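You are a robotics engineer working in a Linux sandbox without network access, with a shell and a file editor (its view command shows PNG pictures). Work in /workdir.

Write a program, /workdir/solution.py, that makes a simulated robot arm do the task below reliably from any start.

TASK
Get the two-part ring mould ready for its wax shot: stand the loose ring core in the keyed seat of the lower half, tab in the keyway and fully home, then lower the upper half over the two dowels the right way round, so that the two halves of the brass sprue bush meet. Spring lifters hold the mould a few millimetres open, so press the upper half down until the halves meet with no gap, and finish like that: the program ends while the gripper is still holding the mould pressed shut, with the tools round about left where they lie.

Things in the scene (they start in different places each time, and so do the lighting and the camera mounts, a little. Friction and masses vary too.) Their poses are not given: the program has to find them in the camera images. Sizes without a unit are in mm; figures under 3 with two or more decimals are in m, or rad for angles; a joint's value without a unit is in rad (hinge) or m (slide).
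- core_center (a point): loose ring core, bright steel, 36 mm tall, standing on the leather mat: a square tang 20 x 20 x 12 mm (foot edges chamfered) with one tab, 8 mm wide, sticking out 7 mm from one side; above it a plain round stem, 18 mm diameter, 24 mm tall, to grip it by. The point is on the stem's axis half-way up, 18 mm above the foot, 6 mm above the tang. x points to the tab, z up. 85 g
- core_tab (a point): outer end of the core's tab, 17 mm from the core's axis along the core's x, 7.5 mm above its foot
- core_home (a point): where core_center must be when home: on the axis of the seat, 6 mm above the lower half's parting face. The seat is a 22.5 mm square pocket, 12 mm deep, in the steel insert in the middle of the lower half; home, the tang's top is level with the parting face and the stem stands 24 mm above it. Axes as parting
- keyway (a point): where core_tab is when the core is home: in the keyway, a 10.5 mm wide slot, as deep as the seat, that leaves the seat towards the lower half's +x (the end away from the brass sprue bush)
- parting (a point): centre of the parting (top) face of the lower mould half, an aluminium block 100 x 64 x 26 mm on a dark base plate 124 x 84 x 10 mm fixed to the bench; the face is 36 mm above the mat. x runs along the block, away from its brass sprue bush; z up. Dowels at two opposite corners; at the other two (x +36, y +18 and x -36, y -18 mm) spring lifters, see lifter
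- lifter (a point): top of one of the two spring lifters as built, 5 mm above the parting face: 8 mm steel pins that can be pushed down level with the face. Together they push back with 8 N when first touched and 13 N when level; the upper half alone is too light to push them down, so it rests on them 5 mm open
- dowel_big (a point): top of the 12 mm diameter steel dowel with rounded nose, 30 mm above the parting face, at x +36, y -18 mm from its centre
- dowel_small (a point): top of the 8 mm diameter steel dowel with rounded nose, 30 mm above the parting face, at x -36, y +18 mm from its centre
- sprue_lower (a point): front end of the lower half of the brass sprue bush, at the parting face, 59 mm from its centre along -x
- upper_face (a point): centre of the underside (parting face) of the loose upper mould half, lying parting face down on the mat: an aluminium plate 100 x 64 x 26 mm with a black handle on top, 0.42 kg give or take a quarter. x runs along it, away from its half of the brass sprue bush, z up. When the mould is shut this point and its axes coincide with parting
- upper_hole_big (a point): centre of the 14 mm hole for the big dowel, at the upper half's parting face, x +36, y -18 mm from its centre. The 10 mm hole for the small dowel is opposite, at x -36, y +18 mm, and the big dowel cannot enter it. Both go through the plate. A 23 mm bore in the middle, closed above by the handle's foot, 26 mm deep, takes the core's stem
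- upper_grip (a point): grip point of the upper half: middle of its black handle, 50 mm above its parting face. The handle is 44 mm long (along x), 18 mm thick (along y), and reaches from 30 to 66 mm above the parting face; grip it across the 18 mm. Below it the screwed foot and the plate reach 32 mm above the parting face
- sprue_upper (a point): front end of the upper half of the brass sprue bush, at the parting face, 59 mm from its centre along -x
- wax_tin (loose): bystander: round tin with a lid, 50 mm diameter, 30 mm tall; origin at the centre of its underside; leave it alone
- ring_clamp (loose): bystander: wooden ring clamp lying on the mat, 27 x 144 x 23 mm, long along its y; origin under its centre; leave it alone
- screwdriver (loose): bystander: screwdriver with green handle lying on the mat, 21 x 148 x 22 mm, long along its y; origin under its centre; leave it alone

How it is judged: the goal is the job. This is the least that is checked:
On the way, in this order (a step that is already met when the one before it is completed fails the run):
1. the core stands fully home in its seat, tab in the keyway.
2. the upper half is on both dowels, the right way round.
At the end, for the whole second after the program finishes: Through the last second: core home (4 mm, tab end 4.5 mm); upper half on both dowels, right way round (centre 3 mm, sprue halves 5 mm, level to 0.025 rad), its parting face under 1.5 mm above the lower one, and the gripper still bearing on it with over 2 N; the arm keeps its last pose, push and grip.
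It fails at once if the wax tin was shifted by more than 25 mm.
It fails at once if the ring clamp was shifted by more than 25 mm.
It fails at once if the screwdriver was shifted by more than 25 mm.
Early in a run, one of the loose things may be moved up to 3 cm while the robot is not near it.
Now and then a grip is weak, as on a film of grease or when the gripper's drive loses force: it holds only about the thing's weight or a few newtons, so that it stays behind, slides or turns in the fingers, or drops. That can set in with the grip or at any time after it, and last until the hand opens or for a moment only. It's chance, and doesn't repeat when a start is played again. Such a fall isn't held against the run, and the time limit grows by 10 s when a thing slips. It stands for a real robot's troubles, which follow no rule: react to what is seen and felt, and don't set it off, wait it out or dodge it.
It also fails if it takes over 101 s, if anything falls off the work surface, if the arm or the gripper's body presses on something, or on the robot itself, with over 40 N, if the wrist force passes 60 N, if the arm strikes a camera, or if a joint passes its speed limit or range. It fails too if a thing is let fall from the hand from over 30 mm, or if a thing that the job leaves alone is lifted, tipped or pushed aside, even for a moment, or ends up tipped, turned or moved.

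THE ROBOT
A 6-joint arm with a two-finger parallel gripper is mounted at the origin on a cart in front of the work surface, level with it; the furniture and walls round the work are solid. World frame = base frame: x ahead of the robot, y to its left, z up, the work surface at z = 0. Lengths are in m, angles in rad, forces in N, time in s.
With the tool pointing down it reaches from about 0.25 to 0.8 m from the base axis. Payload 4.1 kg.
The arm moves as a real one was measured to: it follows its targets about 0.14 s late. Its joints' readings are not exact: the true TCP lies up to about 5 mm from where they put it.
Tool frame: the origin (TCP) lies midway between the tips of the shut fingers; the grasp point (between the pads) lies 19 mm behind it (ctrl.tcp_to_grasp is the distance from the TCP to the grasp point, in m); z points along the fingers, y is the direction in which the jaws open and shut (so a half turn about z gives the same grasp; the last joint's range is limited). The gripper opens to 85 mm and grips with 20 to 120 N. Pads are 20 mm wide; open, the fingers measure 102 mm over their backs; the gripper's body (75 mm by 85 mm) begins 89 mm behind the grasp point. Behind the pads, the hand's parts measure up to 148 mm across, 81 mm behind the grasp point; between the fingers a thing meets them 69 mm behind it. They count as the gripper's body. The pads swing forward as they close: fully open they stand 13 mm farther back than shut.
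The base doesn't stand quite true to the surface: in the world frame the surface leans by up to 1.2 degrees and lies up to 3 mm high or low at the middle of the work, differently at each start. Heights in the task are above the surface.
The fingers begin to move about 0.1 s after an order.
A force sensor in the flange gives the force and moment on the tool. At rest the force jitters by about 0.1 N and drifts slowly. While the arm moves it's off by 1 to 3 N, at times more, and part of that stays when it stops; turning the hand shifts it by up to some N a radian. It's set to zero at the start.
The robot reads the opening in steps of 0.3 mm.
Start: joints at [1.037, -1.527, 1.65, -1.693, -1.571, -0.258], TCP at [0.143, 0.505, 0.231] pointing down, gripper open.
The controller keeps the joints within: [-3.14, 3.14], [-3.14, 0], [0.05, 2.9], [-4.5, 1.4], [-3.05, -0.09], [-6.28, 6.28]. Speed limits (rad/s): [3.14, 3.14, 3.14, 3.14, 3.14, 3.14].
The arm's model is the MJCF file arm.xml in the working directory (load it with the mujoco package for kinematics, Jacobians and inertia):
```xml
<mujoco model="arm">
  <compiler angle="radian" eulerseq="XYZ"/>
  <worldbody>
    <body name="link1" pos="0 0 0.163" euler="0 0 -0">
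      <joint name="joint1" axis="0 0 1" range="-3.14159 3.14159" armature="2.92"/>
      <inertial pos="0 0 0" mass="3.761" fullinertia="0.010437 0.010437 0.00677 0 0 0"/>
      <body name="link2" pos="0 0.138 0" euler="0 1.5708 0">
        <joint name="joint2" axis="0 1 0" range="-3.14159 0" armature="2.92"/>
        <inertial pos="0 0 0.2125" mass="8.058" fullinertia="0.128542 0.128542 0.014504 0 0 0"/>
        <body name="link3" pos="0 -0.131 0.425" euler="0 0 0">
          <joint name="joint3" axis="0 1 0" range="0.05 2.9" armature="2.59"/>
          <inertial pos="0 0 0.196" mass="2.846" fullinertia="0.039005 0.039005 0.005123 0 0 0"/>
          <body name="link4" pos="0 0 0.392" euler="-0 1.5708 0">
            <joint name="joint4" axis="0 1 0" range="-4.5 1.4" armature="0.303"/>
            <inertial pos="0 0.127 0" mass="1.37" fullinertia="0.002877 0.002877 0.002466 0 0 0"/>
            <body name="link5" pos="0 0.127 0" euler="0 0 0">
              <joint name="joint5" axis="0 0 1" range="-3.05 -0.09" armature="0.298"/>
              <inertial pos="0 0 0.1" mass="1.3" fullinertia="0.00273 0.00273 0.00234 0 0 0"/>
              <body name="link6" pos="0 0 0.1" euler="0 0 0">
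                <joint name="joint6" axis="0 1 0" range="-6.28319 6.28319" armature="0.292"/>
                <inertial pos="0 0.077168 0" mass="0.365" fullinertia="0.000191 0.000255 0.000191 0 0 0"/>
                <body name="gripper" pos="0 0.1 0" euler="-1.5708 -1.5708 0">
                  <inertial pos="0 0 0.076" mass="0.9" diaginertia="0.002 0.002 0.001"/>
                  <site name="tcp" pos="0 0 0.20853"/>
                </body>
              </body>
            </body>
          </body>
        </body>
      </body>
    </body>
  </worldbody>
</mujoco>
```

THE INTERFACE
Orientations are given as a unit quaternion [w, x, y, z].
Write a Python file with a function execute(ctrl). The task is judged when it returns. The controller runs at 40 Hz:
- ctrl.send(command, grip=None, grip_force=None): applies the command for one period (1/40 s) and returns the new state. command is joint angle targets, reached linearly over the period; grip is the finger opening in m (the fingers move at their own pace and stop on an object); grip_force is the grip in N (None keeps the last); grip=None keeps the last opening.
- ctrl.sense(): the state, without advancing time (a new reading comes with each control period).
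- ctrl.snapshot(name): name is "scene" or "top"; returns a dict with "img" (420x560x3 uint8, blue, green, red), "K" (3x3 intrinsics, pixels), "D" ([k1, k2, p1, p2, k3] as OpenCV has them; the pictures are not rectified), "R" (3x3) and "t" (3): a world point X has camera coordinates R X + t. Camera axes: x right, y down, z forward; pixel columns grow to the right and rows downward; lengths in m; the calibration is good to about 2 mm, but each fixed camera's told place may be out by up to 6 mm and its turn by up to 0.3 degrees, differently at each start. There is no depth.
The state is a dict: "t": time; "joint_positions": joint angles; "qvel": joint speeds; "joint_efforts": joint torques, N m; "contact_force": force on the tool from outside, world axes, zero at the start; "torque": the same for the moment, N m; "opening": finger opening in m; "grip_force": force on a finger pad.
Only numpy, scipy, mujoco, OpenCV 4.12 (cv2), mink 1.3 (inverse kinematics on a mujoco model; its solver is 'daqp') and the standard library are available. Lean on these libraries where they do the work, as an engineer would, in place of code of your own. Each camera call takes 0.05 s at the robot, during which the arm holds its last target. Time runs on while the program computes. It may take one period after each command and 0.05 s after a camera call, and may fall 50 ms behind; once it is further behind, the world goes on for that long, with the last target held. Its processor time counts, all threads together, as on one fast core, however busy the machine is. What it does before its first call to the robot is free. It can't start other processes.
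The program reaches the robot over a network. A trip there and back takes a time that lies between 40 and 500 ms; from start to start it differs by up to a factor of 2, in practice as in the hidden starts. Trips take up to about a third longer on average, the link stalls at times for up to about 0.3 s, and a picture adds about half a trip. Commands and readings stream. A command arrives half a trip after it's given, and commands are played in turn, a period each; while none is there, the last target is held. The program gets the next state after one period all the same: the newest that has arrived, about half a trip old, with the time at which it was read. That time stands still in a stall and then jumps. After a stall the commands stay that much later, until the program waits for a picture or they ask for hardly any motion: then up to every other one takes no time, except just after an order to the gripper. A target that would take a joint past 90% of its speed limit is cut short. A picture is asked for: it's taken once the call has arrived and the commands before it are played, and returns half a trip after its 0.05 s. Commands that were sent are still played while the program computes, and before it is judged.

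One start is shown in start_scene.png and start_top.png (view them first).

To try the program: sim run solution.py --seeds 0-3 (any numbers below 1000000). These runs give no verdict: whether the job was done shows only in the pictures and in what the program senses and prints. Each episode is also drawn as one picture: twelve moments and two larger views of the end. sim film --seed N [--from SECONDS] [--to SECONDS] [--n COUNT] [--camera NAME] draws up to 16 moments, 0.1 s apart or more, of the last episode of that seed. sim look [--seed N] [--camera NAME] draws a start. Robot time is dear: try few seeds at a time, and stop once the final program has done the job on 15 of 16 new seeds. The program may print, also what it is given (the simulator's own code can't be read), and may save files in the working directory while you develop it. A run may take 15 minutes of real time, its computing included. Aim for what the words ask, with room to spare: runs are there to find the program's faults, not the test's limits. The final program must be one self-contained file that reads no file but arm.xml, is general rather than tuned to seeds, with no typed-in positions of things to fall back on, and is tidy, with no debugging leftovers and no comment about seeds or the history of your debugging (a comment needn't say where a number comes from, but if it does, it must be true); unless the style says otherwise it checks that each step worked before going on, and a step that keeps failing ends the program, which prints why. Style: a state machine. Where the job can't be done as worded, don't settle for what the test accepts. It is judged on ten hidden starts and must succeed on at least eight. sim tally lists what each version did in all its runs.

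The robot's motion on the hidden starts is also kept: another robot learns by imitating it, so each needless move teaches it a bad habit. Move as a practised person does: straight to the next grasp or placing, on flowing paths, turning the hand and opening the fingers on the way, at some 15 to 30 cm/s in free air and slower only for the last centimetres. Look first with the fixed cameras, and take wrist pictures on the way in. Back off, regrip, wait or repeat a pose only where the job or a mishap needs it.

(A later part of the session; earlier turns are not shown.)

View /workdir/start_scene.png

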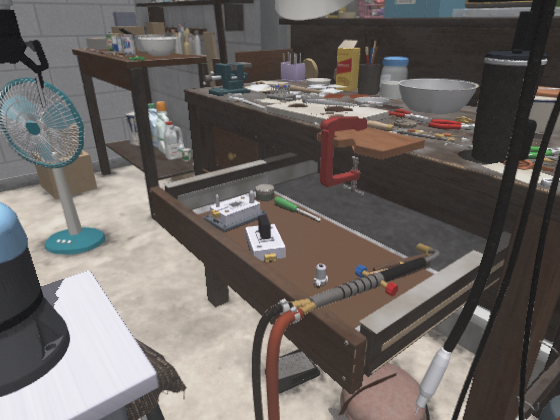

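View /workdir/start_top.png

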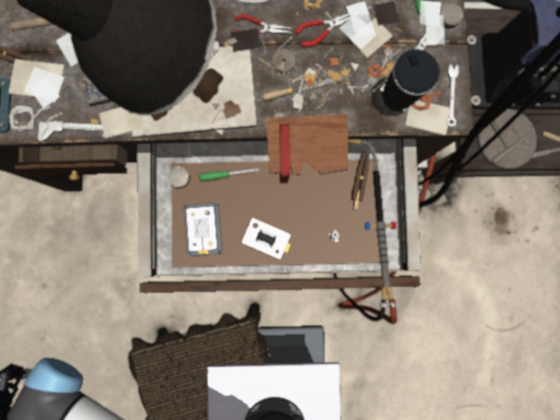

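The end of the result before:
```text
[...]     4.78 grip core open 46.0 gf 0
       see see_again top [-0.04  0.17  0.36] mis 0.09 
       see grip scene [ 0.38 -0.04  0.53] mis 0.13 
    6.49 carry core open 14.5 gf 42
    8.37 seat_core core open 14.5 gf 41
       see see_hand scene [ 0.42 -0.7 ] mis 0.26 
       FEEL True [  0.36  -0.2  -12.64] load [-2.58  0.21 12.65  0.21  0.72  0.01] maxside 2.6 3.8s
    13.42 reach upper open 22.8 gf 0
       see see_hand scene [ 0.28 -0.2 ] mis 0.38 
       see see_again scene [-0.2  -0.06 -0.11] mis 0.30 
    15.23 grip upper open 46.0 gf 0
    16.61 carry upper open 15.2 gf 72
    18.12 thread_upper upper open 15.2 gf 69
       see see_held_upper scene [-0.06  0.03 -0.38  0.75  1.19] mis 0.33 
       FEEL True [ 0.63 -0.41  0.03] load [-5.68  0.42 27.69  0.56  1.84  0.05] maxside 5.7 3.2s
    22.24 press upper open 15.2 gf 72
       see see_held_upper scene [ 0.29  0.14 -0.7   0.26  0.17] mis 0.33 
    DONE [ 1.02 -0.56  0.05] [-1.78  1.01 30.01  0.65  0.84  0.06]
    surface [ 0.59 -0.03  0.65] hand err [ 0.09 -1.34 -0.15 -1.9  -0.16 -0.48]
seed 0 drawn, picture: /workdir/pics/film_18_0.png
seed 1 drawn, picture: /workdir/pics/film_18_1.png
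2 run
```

View /workdir/pics/film_18_1.png

```bash
cd /workdir; cat > lg.py <<'E'
import pickle,sys,numpy as np
np.set_printoptions(precision=2,suppress=True,linewidth=200)
d=pickle.load(open(f'data/r{sys.argv[1]}.pkl','rb'))
for l in [l for l in d['log'] if float(sys.argv[2])<=l[1]<=float(sys.argv[3])][::int(sys.argv[4])]:
    print(l[0][:6],'%.2f'%l[1],'dev',(l[3]-l[2])*1e3,'seat',l[4]*1e3,'F',l[5],'%.1f %.0f'%(l[6]*1e3,l[7]))
E
python lg.py 0 10 14 5; python lg.py 0 20 26 4; python lg.py 1 21.5 26 4
```

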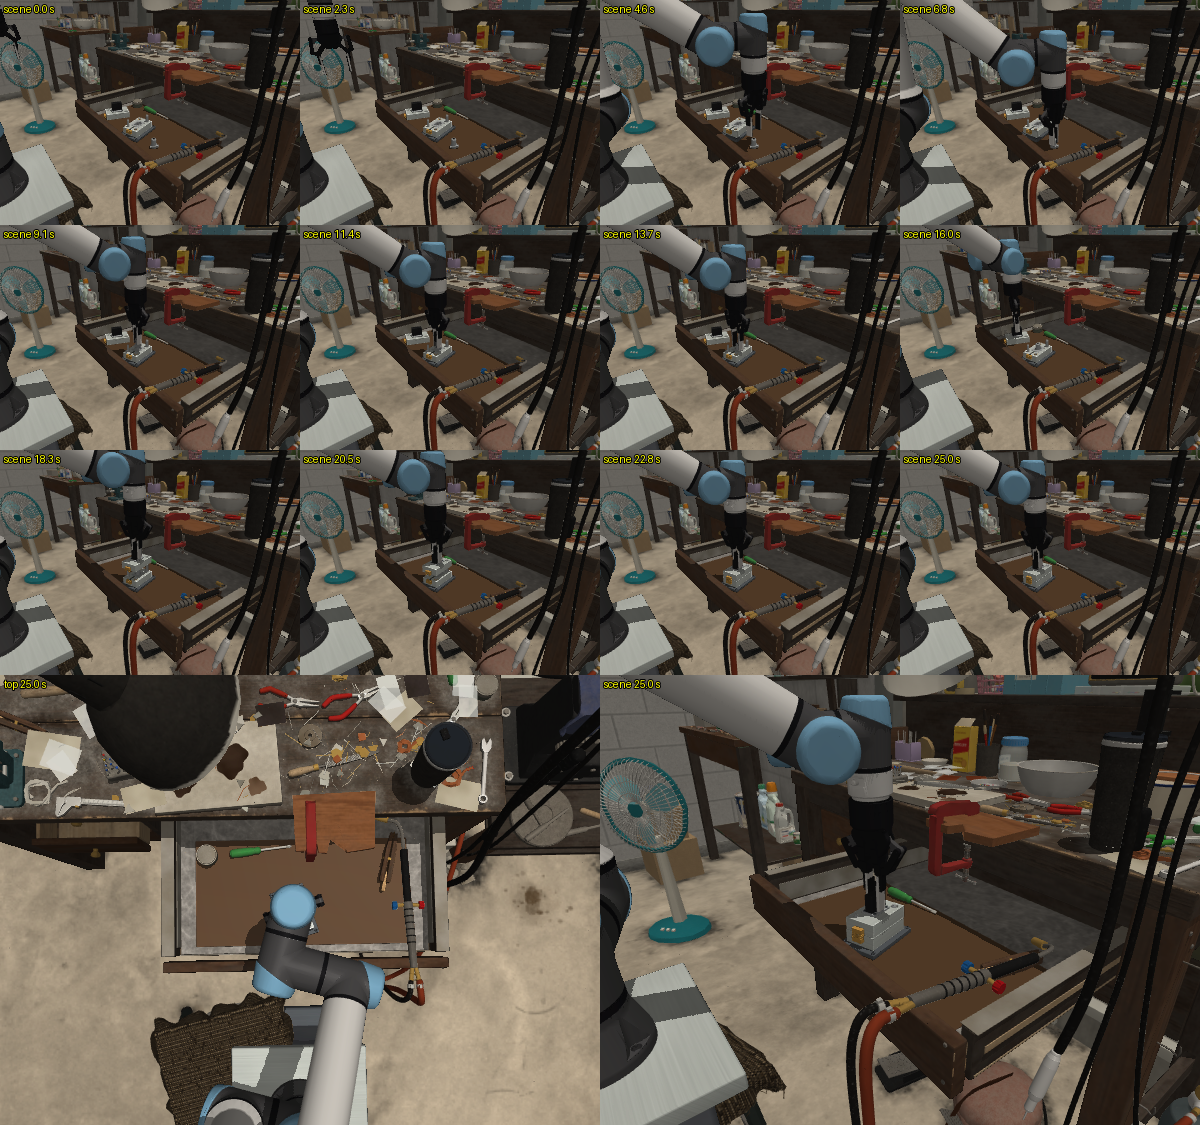

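```text
seat_c 10.01 dev [-0.04 -0.07  2.9 ] seat [-0.03 -0.02  2.96] F [ 0.27  0.03  0.48 -0.01 -0.    0.  ] 14.5 41
seat_c 10.14 dev [-0.06 -0.03  1.24] seat [-0.06 -0.02  1.16] F [ 0.91  0.92  0.36  0.02 -0.02  0.01] 14.5 41
seat_c 10.27 dev [-0.11 -0.02  1.22] seat [-0.11 -0.03  0.22] F [ 0.9   0.64  0.16  0.01 -0.02  0.  ] 14.5 41
seat_c 10.39 dev [-0.05 -0.05  1.45] seat [-0.03 -0.03 -0.11] F [ 0.88  0.33  0.19  0.   -0.02 -0.  ] 14.5 41
seat_c 10.52 dev [-0.07 -0.01  1.24] seat [-0.07 -0.   -0.84] F [ 0.98  0.72  0.06  0.02 -0.01  0.  ] 14.5 41
seat_c 10.64 dev [-0.06 -0.05  1.31] seat [-0.04 -0.04 -1.47] F [ 0.78  0.55  0.3   0.01 -0.01  0.  ] 14.5 41
seat_c 10.77 dev [-0.07 -0.02  1.34] seat [-0.07 -0.01 -2.02] F [ 0.82  0.6   0.7   0.02 -0.02  0.01] 14.5 41
seat_c 10.89 dev [-0.02 -0.15  1.33] seat [ 0.03 -0.12 -2.61] F [ 0.02 -0.56  2.2  -0.34  0.14  0.  ] 14.5 42
seat_c 11.01 dev [ 0.05 -0.32  1.42] seat [ 0.16 -0.27 -3.05] F [-0.44 -2.04  3.17 -0.85  0.37  0.01] 14.5 42
seat_c 11.14 dev [ 0.13 -0.48  1.41] seat [ 0.29 -0.45 -3.58] F [-1.71 -4.27  5.1  -1.46  0.64  0.01] 14.5 42
seat_c 11.25 dev [ 0.21 -0.53  1.45] seat [ 0.37 -0.61 -3.97] F [-2.55 -5.73  6.8  -1.92  0.87  0.01] 14.5 42
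seat_c 11.38 dev [ 0.36 -0.6   1.48] seat [ 0.53 -0.82 -4.42] F [-3.78 -7.57  8.83 -2.48  1.12  0.02] 14.5 42
seat_c 11.51 dev [ 0.47 -0.59  1.46] seat [ 0.6  -1.02 -4.83] F [-3.9  -8.82 10.08 -2.89  1.25  0.02] 14.5 43
seat_c 11.64 dev [ 0.58 -0.62  1.45] seat [ 0.71 -1.29 -5.23] F [-4.04 -9.59 11.72 -3.14  1.3   0.02] 14.5 43
seat_c 11.75 dev [ 0.65 -0.57  1.49] seat [ 0.74 -1.51 -5.56] F [ -3.58 -10.32  12.16  -3.28   1.29   0.01] 14.5 43
seat_c 11.88 dev [ 0.68 -0.51  1.49] seat [ 0.77 -1.75 -5.93] F [-2.65 -9.79  9.28 -3.18  1.06  0.  ] 14.5 41
seat_c 12.01 dev [-0.01 -0.4   1.28] seat [ 0.09 -2.13 -7.02] F [-1.06 -8.07  1.21 -2.74  0.78 -0.02] 14.5 42
seat_c 12.13 dev [-0.12 -0.3   1.43] seat [-0.02 -2.25 -7.45] F [-0.89 -6.51  0.88 -2.22  0.7  -0.02] 14.5 42
seat_c 12.25 dev [-0.12 -0.23  1.34] seat [-0.01 -2.33 -8.07] F [-1.03 -4.94  0.8  -1.8   0.62 -0.02] 14.5 42
seat_c 12.38 dev [-0.13 -0.24  1.33] seat [-0.01 -2.44 -8.78] F [-1.12 -3.36  0.91 -1.41  0.52 -0.02] 14.5 42
seat_c 12.52 dev [-0.11 -0.25  1.34] seat [ 0.01 -2.51 -9.35] F [-0.64 -2.55  0.7  -1.16  0.42 -0.03] 14.5 42
seat_c 12.62 dev [-0.1  -0.25  1.36] seat [ 0.03 -2.54 -9.89] F [-0.21 -2.    0.72 -0.97  0.34 -0.03] 14.5 42
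seat_c 12.77 dev [-0.12 -0.27  1.29] seat [  0.02  -2.59 -10.61] F [-0.16 -1.79  0.64 -0.85  0.3  -0.03] 14.5 42
seat_c 12.89 dev [-0.1  -0.29  1.38] seat [  0.04  -2.6  -11.14] F [ 0.13 -1.65  0.65 -0.78  0.27 -0.03] 14.5 42
seat_c 13.02 dev [-0.13 -0.27  1.32] seat [  0.01  -2.61 -11.78] F [ 0.3  -2.08  0.81 -0.76  0.26 -0.03] 14.5 42
seat_c 13.13 dev [-0.11 -0.25  1.38] seat [  0.05  -2.61 -12.35] F [ 0.27 -1.73  0.85 -0.74  0.25 -0.03] 14.5 42
seat_c 13.27 dev [-0.12 -0.25  1.31] seat [  0.04  -2.63 -13.02] F [-0.07 -1.86  0.68 -0.74  0.25 -0.03] 14.5 42
seat_c 13.38 dev [-0.11 -0.25  1.35] seat [  0.05  -2.65 -13.57] F [-0.49 -2.03  0.54 -0.72  0.27 -0.03] 14.5 42
seat_c 13.51 dev [ 0.05 -0.26  1.5 ] seat [  0.21  -2.63 -14.01] F [-2.11 -1.7   4.65 -0.78  0.61 -0.02] 14.5 42
seat_c 13.64 dev [ 0.44 -0.26  1.64] seat [  0.55  -2.56 -14.13] F [-4.44 -2.87 13.66 -1.03  1.45 -0.03] 14.5 43
seat_c 13.76 dev [ 0.68 -0.31  0.5 ] seat [  0.1   -1.08 -12.49] F [-6.17 -3.88 21.62 -1.28  2.11 -0.03] 14.5 44
seat_c 13.88 dev [ 0.8  -0.38  0.56] seat [  0.24  -1.1  -12.43] F [-6.95 -4.1  25.05 -1.36  2.37 -0.04] 14.5 43
thread 20.00 dev [-0.34  0.07  1.97] seat [-0.37 -0.03 32.29] F [ 0.15 -0.14  0.62 -0.07 -0.    0.  ] 15.2 69
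thread 20.09 dev [-0.31 -0.03  2.05] seat [-0.31 -0.11 31.72] F [ 0.23  0.42  0.71 -0.05 -0.    0.01] 15.2 69
thread 20.20 dev [-0.33 -0.04  1.75] seat [-0.32 -0.13 30.74] F [ 0.48  0.09  0.97 -0.05 -0.    0.  ] 15.2 69
thread 20.30 dev [-0.33 -0.02  1.83] seat [-0.33 -0.11 29.94] F [ 0.03 -0.11  0.39 -0.08  0.    0.  ] 15.2 69
thread 20.39 dev [-0.32 -0.05  1.98] seat [-0.31 -0.13 29.35] F [ 0.29 -0.53  0.65 -0.09  0.    0.01] 15.2 69
thread 20.50 dev [-0.31 -0.01  1.86] seat [-0.31 -0.09 28.5 ] F [ 0.71 -0.43  0.28 -0.09 -0.02 -0.  ] 15.2 69
thread 20.59 dev [-0.33 -0.04  1.83] seat [-0.32 -0.13 27.76] F [ 1.01 -0.39  0.39 -0.08 -0.03 -0.  ] 15.2 69
thread 20.68 dev [-0.32 -0.03  1.99] seat [-0.31 -0.12 27.09] F [ 0.92 -0.24  0.09 -0.08 -0.02 -0.01] 15.2 69
thread 20.79 dev [-0.31 -0.03  1.93] seat [-0.3  -0.12 26.28] F [ 0.47  0.07  0.51 -0.06 -0.01  0.  ] 15.2 69
thread 20.90 dev [-0.31 -0.06  1.87] seat [-0.3  -0.15 25.46] F [ 0.09 -0.39  0.87 -0.11  0.01  0.  ] 15.2 69
thread 21.00 dev [-0.3  -0.11  1.91] seat [-0.27 -0.19 24.74] F [-0.28 -0.55  0.65 -0.27  0.06 -0.01] 15.2 69
thread 21.10 dev [-0.29 -0.2   1.85] seat [-0.23 -0.28 23.96] F [-0.32 -1.16  1.35 -0.49  0.09 -0.03] 15.2 69
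thread 21.19 dev [-0.31 -0.28  1.92] seat [-0.22 -0.38 23.27] F [-0.4  -1.93  1.94 -0.75  0.17 -0.03] 15.2 69
thread 21.28 dev [-0.3  -0.33  1.97] seat [-0.19 -0.45 22.59] F [-0.51 -2.35  1.78 -0.95  0.19 -0.05] 15.2 69
thread 21.39 dev [-0.32 -0.36  2.06] seat [-0.2  -0.51 21.72] F [-0.93 -2.42  1.55 -1.03  0.24 -0.06] 15.2 69
thread 21.49 dev [-0.34 -0.37  4.77] seat [-0.21 -0.52 20.98] F [-0.64 -2.27  1.19 -1.06  0.25 -0.07] 15.2 69
thread 21.60 dev [-0.34 -0.44  8.96] seat [-0.18 -0.57 20.18] F [-0.5  -2.42  0.85 -1.08  0.25 -0.08] 15.2 69
thread 21.70 dev [-0.28 -0.48 12.37] seat [-0.1  -0.57 18.58] F [-0.84 -2.79  0.93 -1.12  0.31 -0.08] 15.2 69
thread 21.78 dev [-0.36 -0.43 12.7 ] seat [-0.19 -0.58 15.66] F [-0.53 -2.34  1.53 -1.13  0.34 -0.09] 15.2 69
thread 21.90 dev [-0.37 -0.4   8.1 ] seat [-0.21 -0.67 10.31] F [-0.74 -3.15  1.84 -1.15  0.36 -0.1 ] 15.2 69
thread 21.99 dev [-0.36 -0.3   4.05] seat [-0.25 -0.68  6.09] F [-1.28 -2.96  1.37 -1.1   0.35 -0.1 ] 15.2 69
thread 22.10 dev [-0.1  -0.28  1.69] seat [ 0.   -0.65  3.54] F [-2.14 -3.34  8.83 -1.16  0.8  -0.11] 15.2 70
thread 22.15 dev [-0.01 -0.28  2.08] seat [ 0.08 -0.67  2.96] F [-3.19 -3.63 10.73 -1.22  1.09 -0.11] 15.2 70
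thread 22.15 dev [-0.01 -0.29  2.4 ] seat [ 0.08 -0.67  2.96] F [-3.19 -3.63 10.73 -1.22  1.09 -0.11] 15.2 70
thread 22.39 dev [ 0.07 -0.3   2.07] seat [ 0.15 -0.7   2.18] F [-3.58 -3.26 11.47 -1.22  1.21 -0.11] 15.2 70
thread 22.49 dev [ 0.14 -0.25  2.33] seat [ 0.15 -0.7   2.08] F [-3.47 -3.2  11.96 -1.21  1.25 -0.11] 15.2 70
thread 22.60 dev [ 0.2  -0.22  2.11] seat [ 0.16 -0.74  1.57] F [-3.82 -3.15 12.25 -1.19  1.27 -0.12] 15.2 70
thread 22.70 dev [ 0.29 -0.15  2.1 ] seat [ 0.18 -0.72  1.06] F [-3.78 -3.65 12.48 -1.17  1.28 -0.12] 15.2 70
thread 22.80 dev [ 0.37 -0.08  2.07] seat [ 0.19 -0.72  0.55] F [-3.65 -3.23 12.82 -1.12  1.29 -0.12] 15.2 70
thread 22.88 dev [ 0.43 -0.1   2.25] seat [ 0.22 -0.77  0.25] F [-3.2  -2.35 13.96 -1.02  1.2  -0.12] 15.2 70
thread 23.00 dev [ 0.63 -0.06  2.28] seat [ 0.37 -0.72  0.01] F [-3.44 -2.51 17.7  -0.96  1.32 -0.11] 15.2 71
press 23.10 dev [ 0.75 -0.03  2.37] seat [ 0.45 -0.7  -0.06] F [-6.97 -2.7  26.78 -0.96  2.41 -0.12] 15.2 73
press 23.20 dev [ 0.81 -0.04  2.28] seat [ 0.53 -0.68 -0.14] F [-10.48  -2.95  34.5   -1.04   3.38  -0.14] 15.2 74
press 23.29 dev [ 0.86 -0.07  2.16] seat [ 0.6  -0.68 -0.19] F [-13.78  -2.86  41.4   -1.08   4.35  -0.14] 15.2 75
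press 23.40 dev [ 0.92 -0.11  2.03] seat [ 0.69 -0.69 -0.2 ] F [-15.85  -2.92  46.21  -1.1    4.98  -0.14] 15.2 75
press 23.50 dev [ 0.9  -0.09  1.84] seat [ 0.66 -0.68 -0.24] F [-16.01  -2.9   46.94  -1.08   5.06  -0.14] 15.2 75
press 23.59 dev [ 0.9  -0.07  1.75] seat [ 0.67 -0.66 -0.18] F [-15.26  -2.73  45.73  -1.05   4.84  -0.14] 15.2 75
press 23.70 dev [ 0.9  -0.08  1.63] seat [ 0.66 -0.67 -0.16] F [-14.06  -2.77  43.18  -1.01   4.46  -0.14] 15.2 75
press 23.79 dev [ 0.88 -0.07  1.52] seat [ 0.63 -0.67 -0.16] F [-12.52  -2.57  40.37  -0.95   4.02  -0.14] 15.2 74
press 23.88 dev [ 0.84 -0.11  1.43] seat [ 0.6  -0.72 -0.16] F [-11.18  -2.36  37.79  -0.91   3.62  -0.14] 15.2 74
press 24.00 dev [ 0.82 -0.11  1.39] seat [ 0.58 -0.73 -0.13] F [-9.43 -2.1  34.74 -0.84  3.14 -0.14] 15.2 73
thread 21.52 dev [-0.03  0.04  1.64] seat [-0.04  0.07  2.9 ] F [-2.38  1.42  9.76  0.43  0.67 -0.01] 15.2 70
thread 21.61 dev [0.07 0.   2.03] seat [0.02 0.03 2.42] F [-2.05  1.52 10.78  0.45  0.77 -0.01] 15.2 70
thread 21.72 dev [ 0.15 -0.02  2.22] seat [0.07 0.01 2.17] F [-2.16  1.43 11.09  0.43  0.74 -0.  ] 15.2 70
thread 21.82 dev [ 0.2  -0.03  2.  ] seat [0.1  0.   1.51] F [-1.94  1.59 11.61  0.42  0.77 -0.01] 15.2 71
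thread 21.91 dev [ 0.23 -0.05  2.  ] seat [0.1  0.01 0.88] F [-2.44  1.5  12.31  0.42  0.8  -0.01] 15.2 71
thread 22.02 dev [ 0.26 -0.09  2.1 ] seat [ 0.09 -0.01  0.38] F [-3.09  1.08 12.73  0.4   0.87  0.  ] 15.2 71
thread 22.11 dev [ 0.49 -0.17  2.29] seat [ 0.26 -0.15  0.2 ] F [-3.81  0.66 18.14  0.37  1.2   0.02] 15.2 71
thread 22.21 dev [ 0.88 -0.26  2.37] seat [ 0.55 -0.34  0.07] F [-5.29  0.47 25.36  0.5   1.68  0.04] 15.2 72
press 22.32 dev [ 1.18 -0.29  2.28] seat [ 0.84 -0.47 -0.04] F [-6.83  0.42 34.21  0.74  2.3   0.07] 15.2 73
press 22.41 dev [ 1.34 -0.34  2.13] seat [ 1.   -0.58 -0.13] F [-8.2   1.   40.44  0.94  2.71  0.06] 15.2 73
press 22.51 dev [ 1.39 -0.35  2.  ] seat [ 1.05 -0.61 -0.14] F [-10.16   1.38  45.38   1.07   3.3    0.06] 15.2 74
press 22.62 dev [ 1.41 -0.37  1.87] seat [ 1.08 -0.64 -0.13] F [-10.44   1.46  46.53   1.08   3.41   0.06] 15.2 74
press 22.72 dev [ 1.41 -0.38  1.76] seat [ 1.07 -0.66 -0.09] F [-9.92  1.37 45.23  1.05  3.22  0.06] 15.2 74
press 22.81 dev [ 1.4  -0.37  1.64] seat [ 1.06 -0.63 -0.08] F [-8.62  1.24 42.95  0.98  2.88  0.06] 15.2 74
press 22.92 dev [ 1.37 -0.36  1.54] seat [ 1.03 -0.61 -0.06] F [-6.91  1.25 39.91  0.88  2.4   0.07] 15.2 73
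press 23.01 dev [ 1.35 -0.35  1.45] seat [ 1.01 -0.59 -0.07] F [-5.32  1.05 36.79  0.8   1.9   0.06] 15.2 73
press 23.12 dev [ 1.34 -0.34  1.44] seat [ 1.   -0.57 -0.02] F [-3.9   1.16 33.83  0.73  1.44  0.06] 15.2 73
press 23.22 dev [ 1.33 -0.31  1.41] seat [ 1.   -0.54 -0.01] F [-2.64  1.03 31.61  0.68  1.09  0.06] 15.2 73
```

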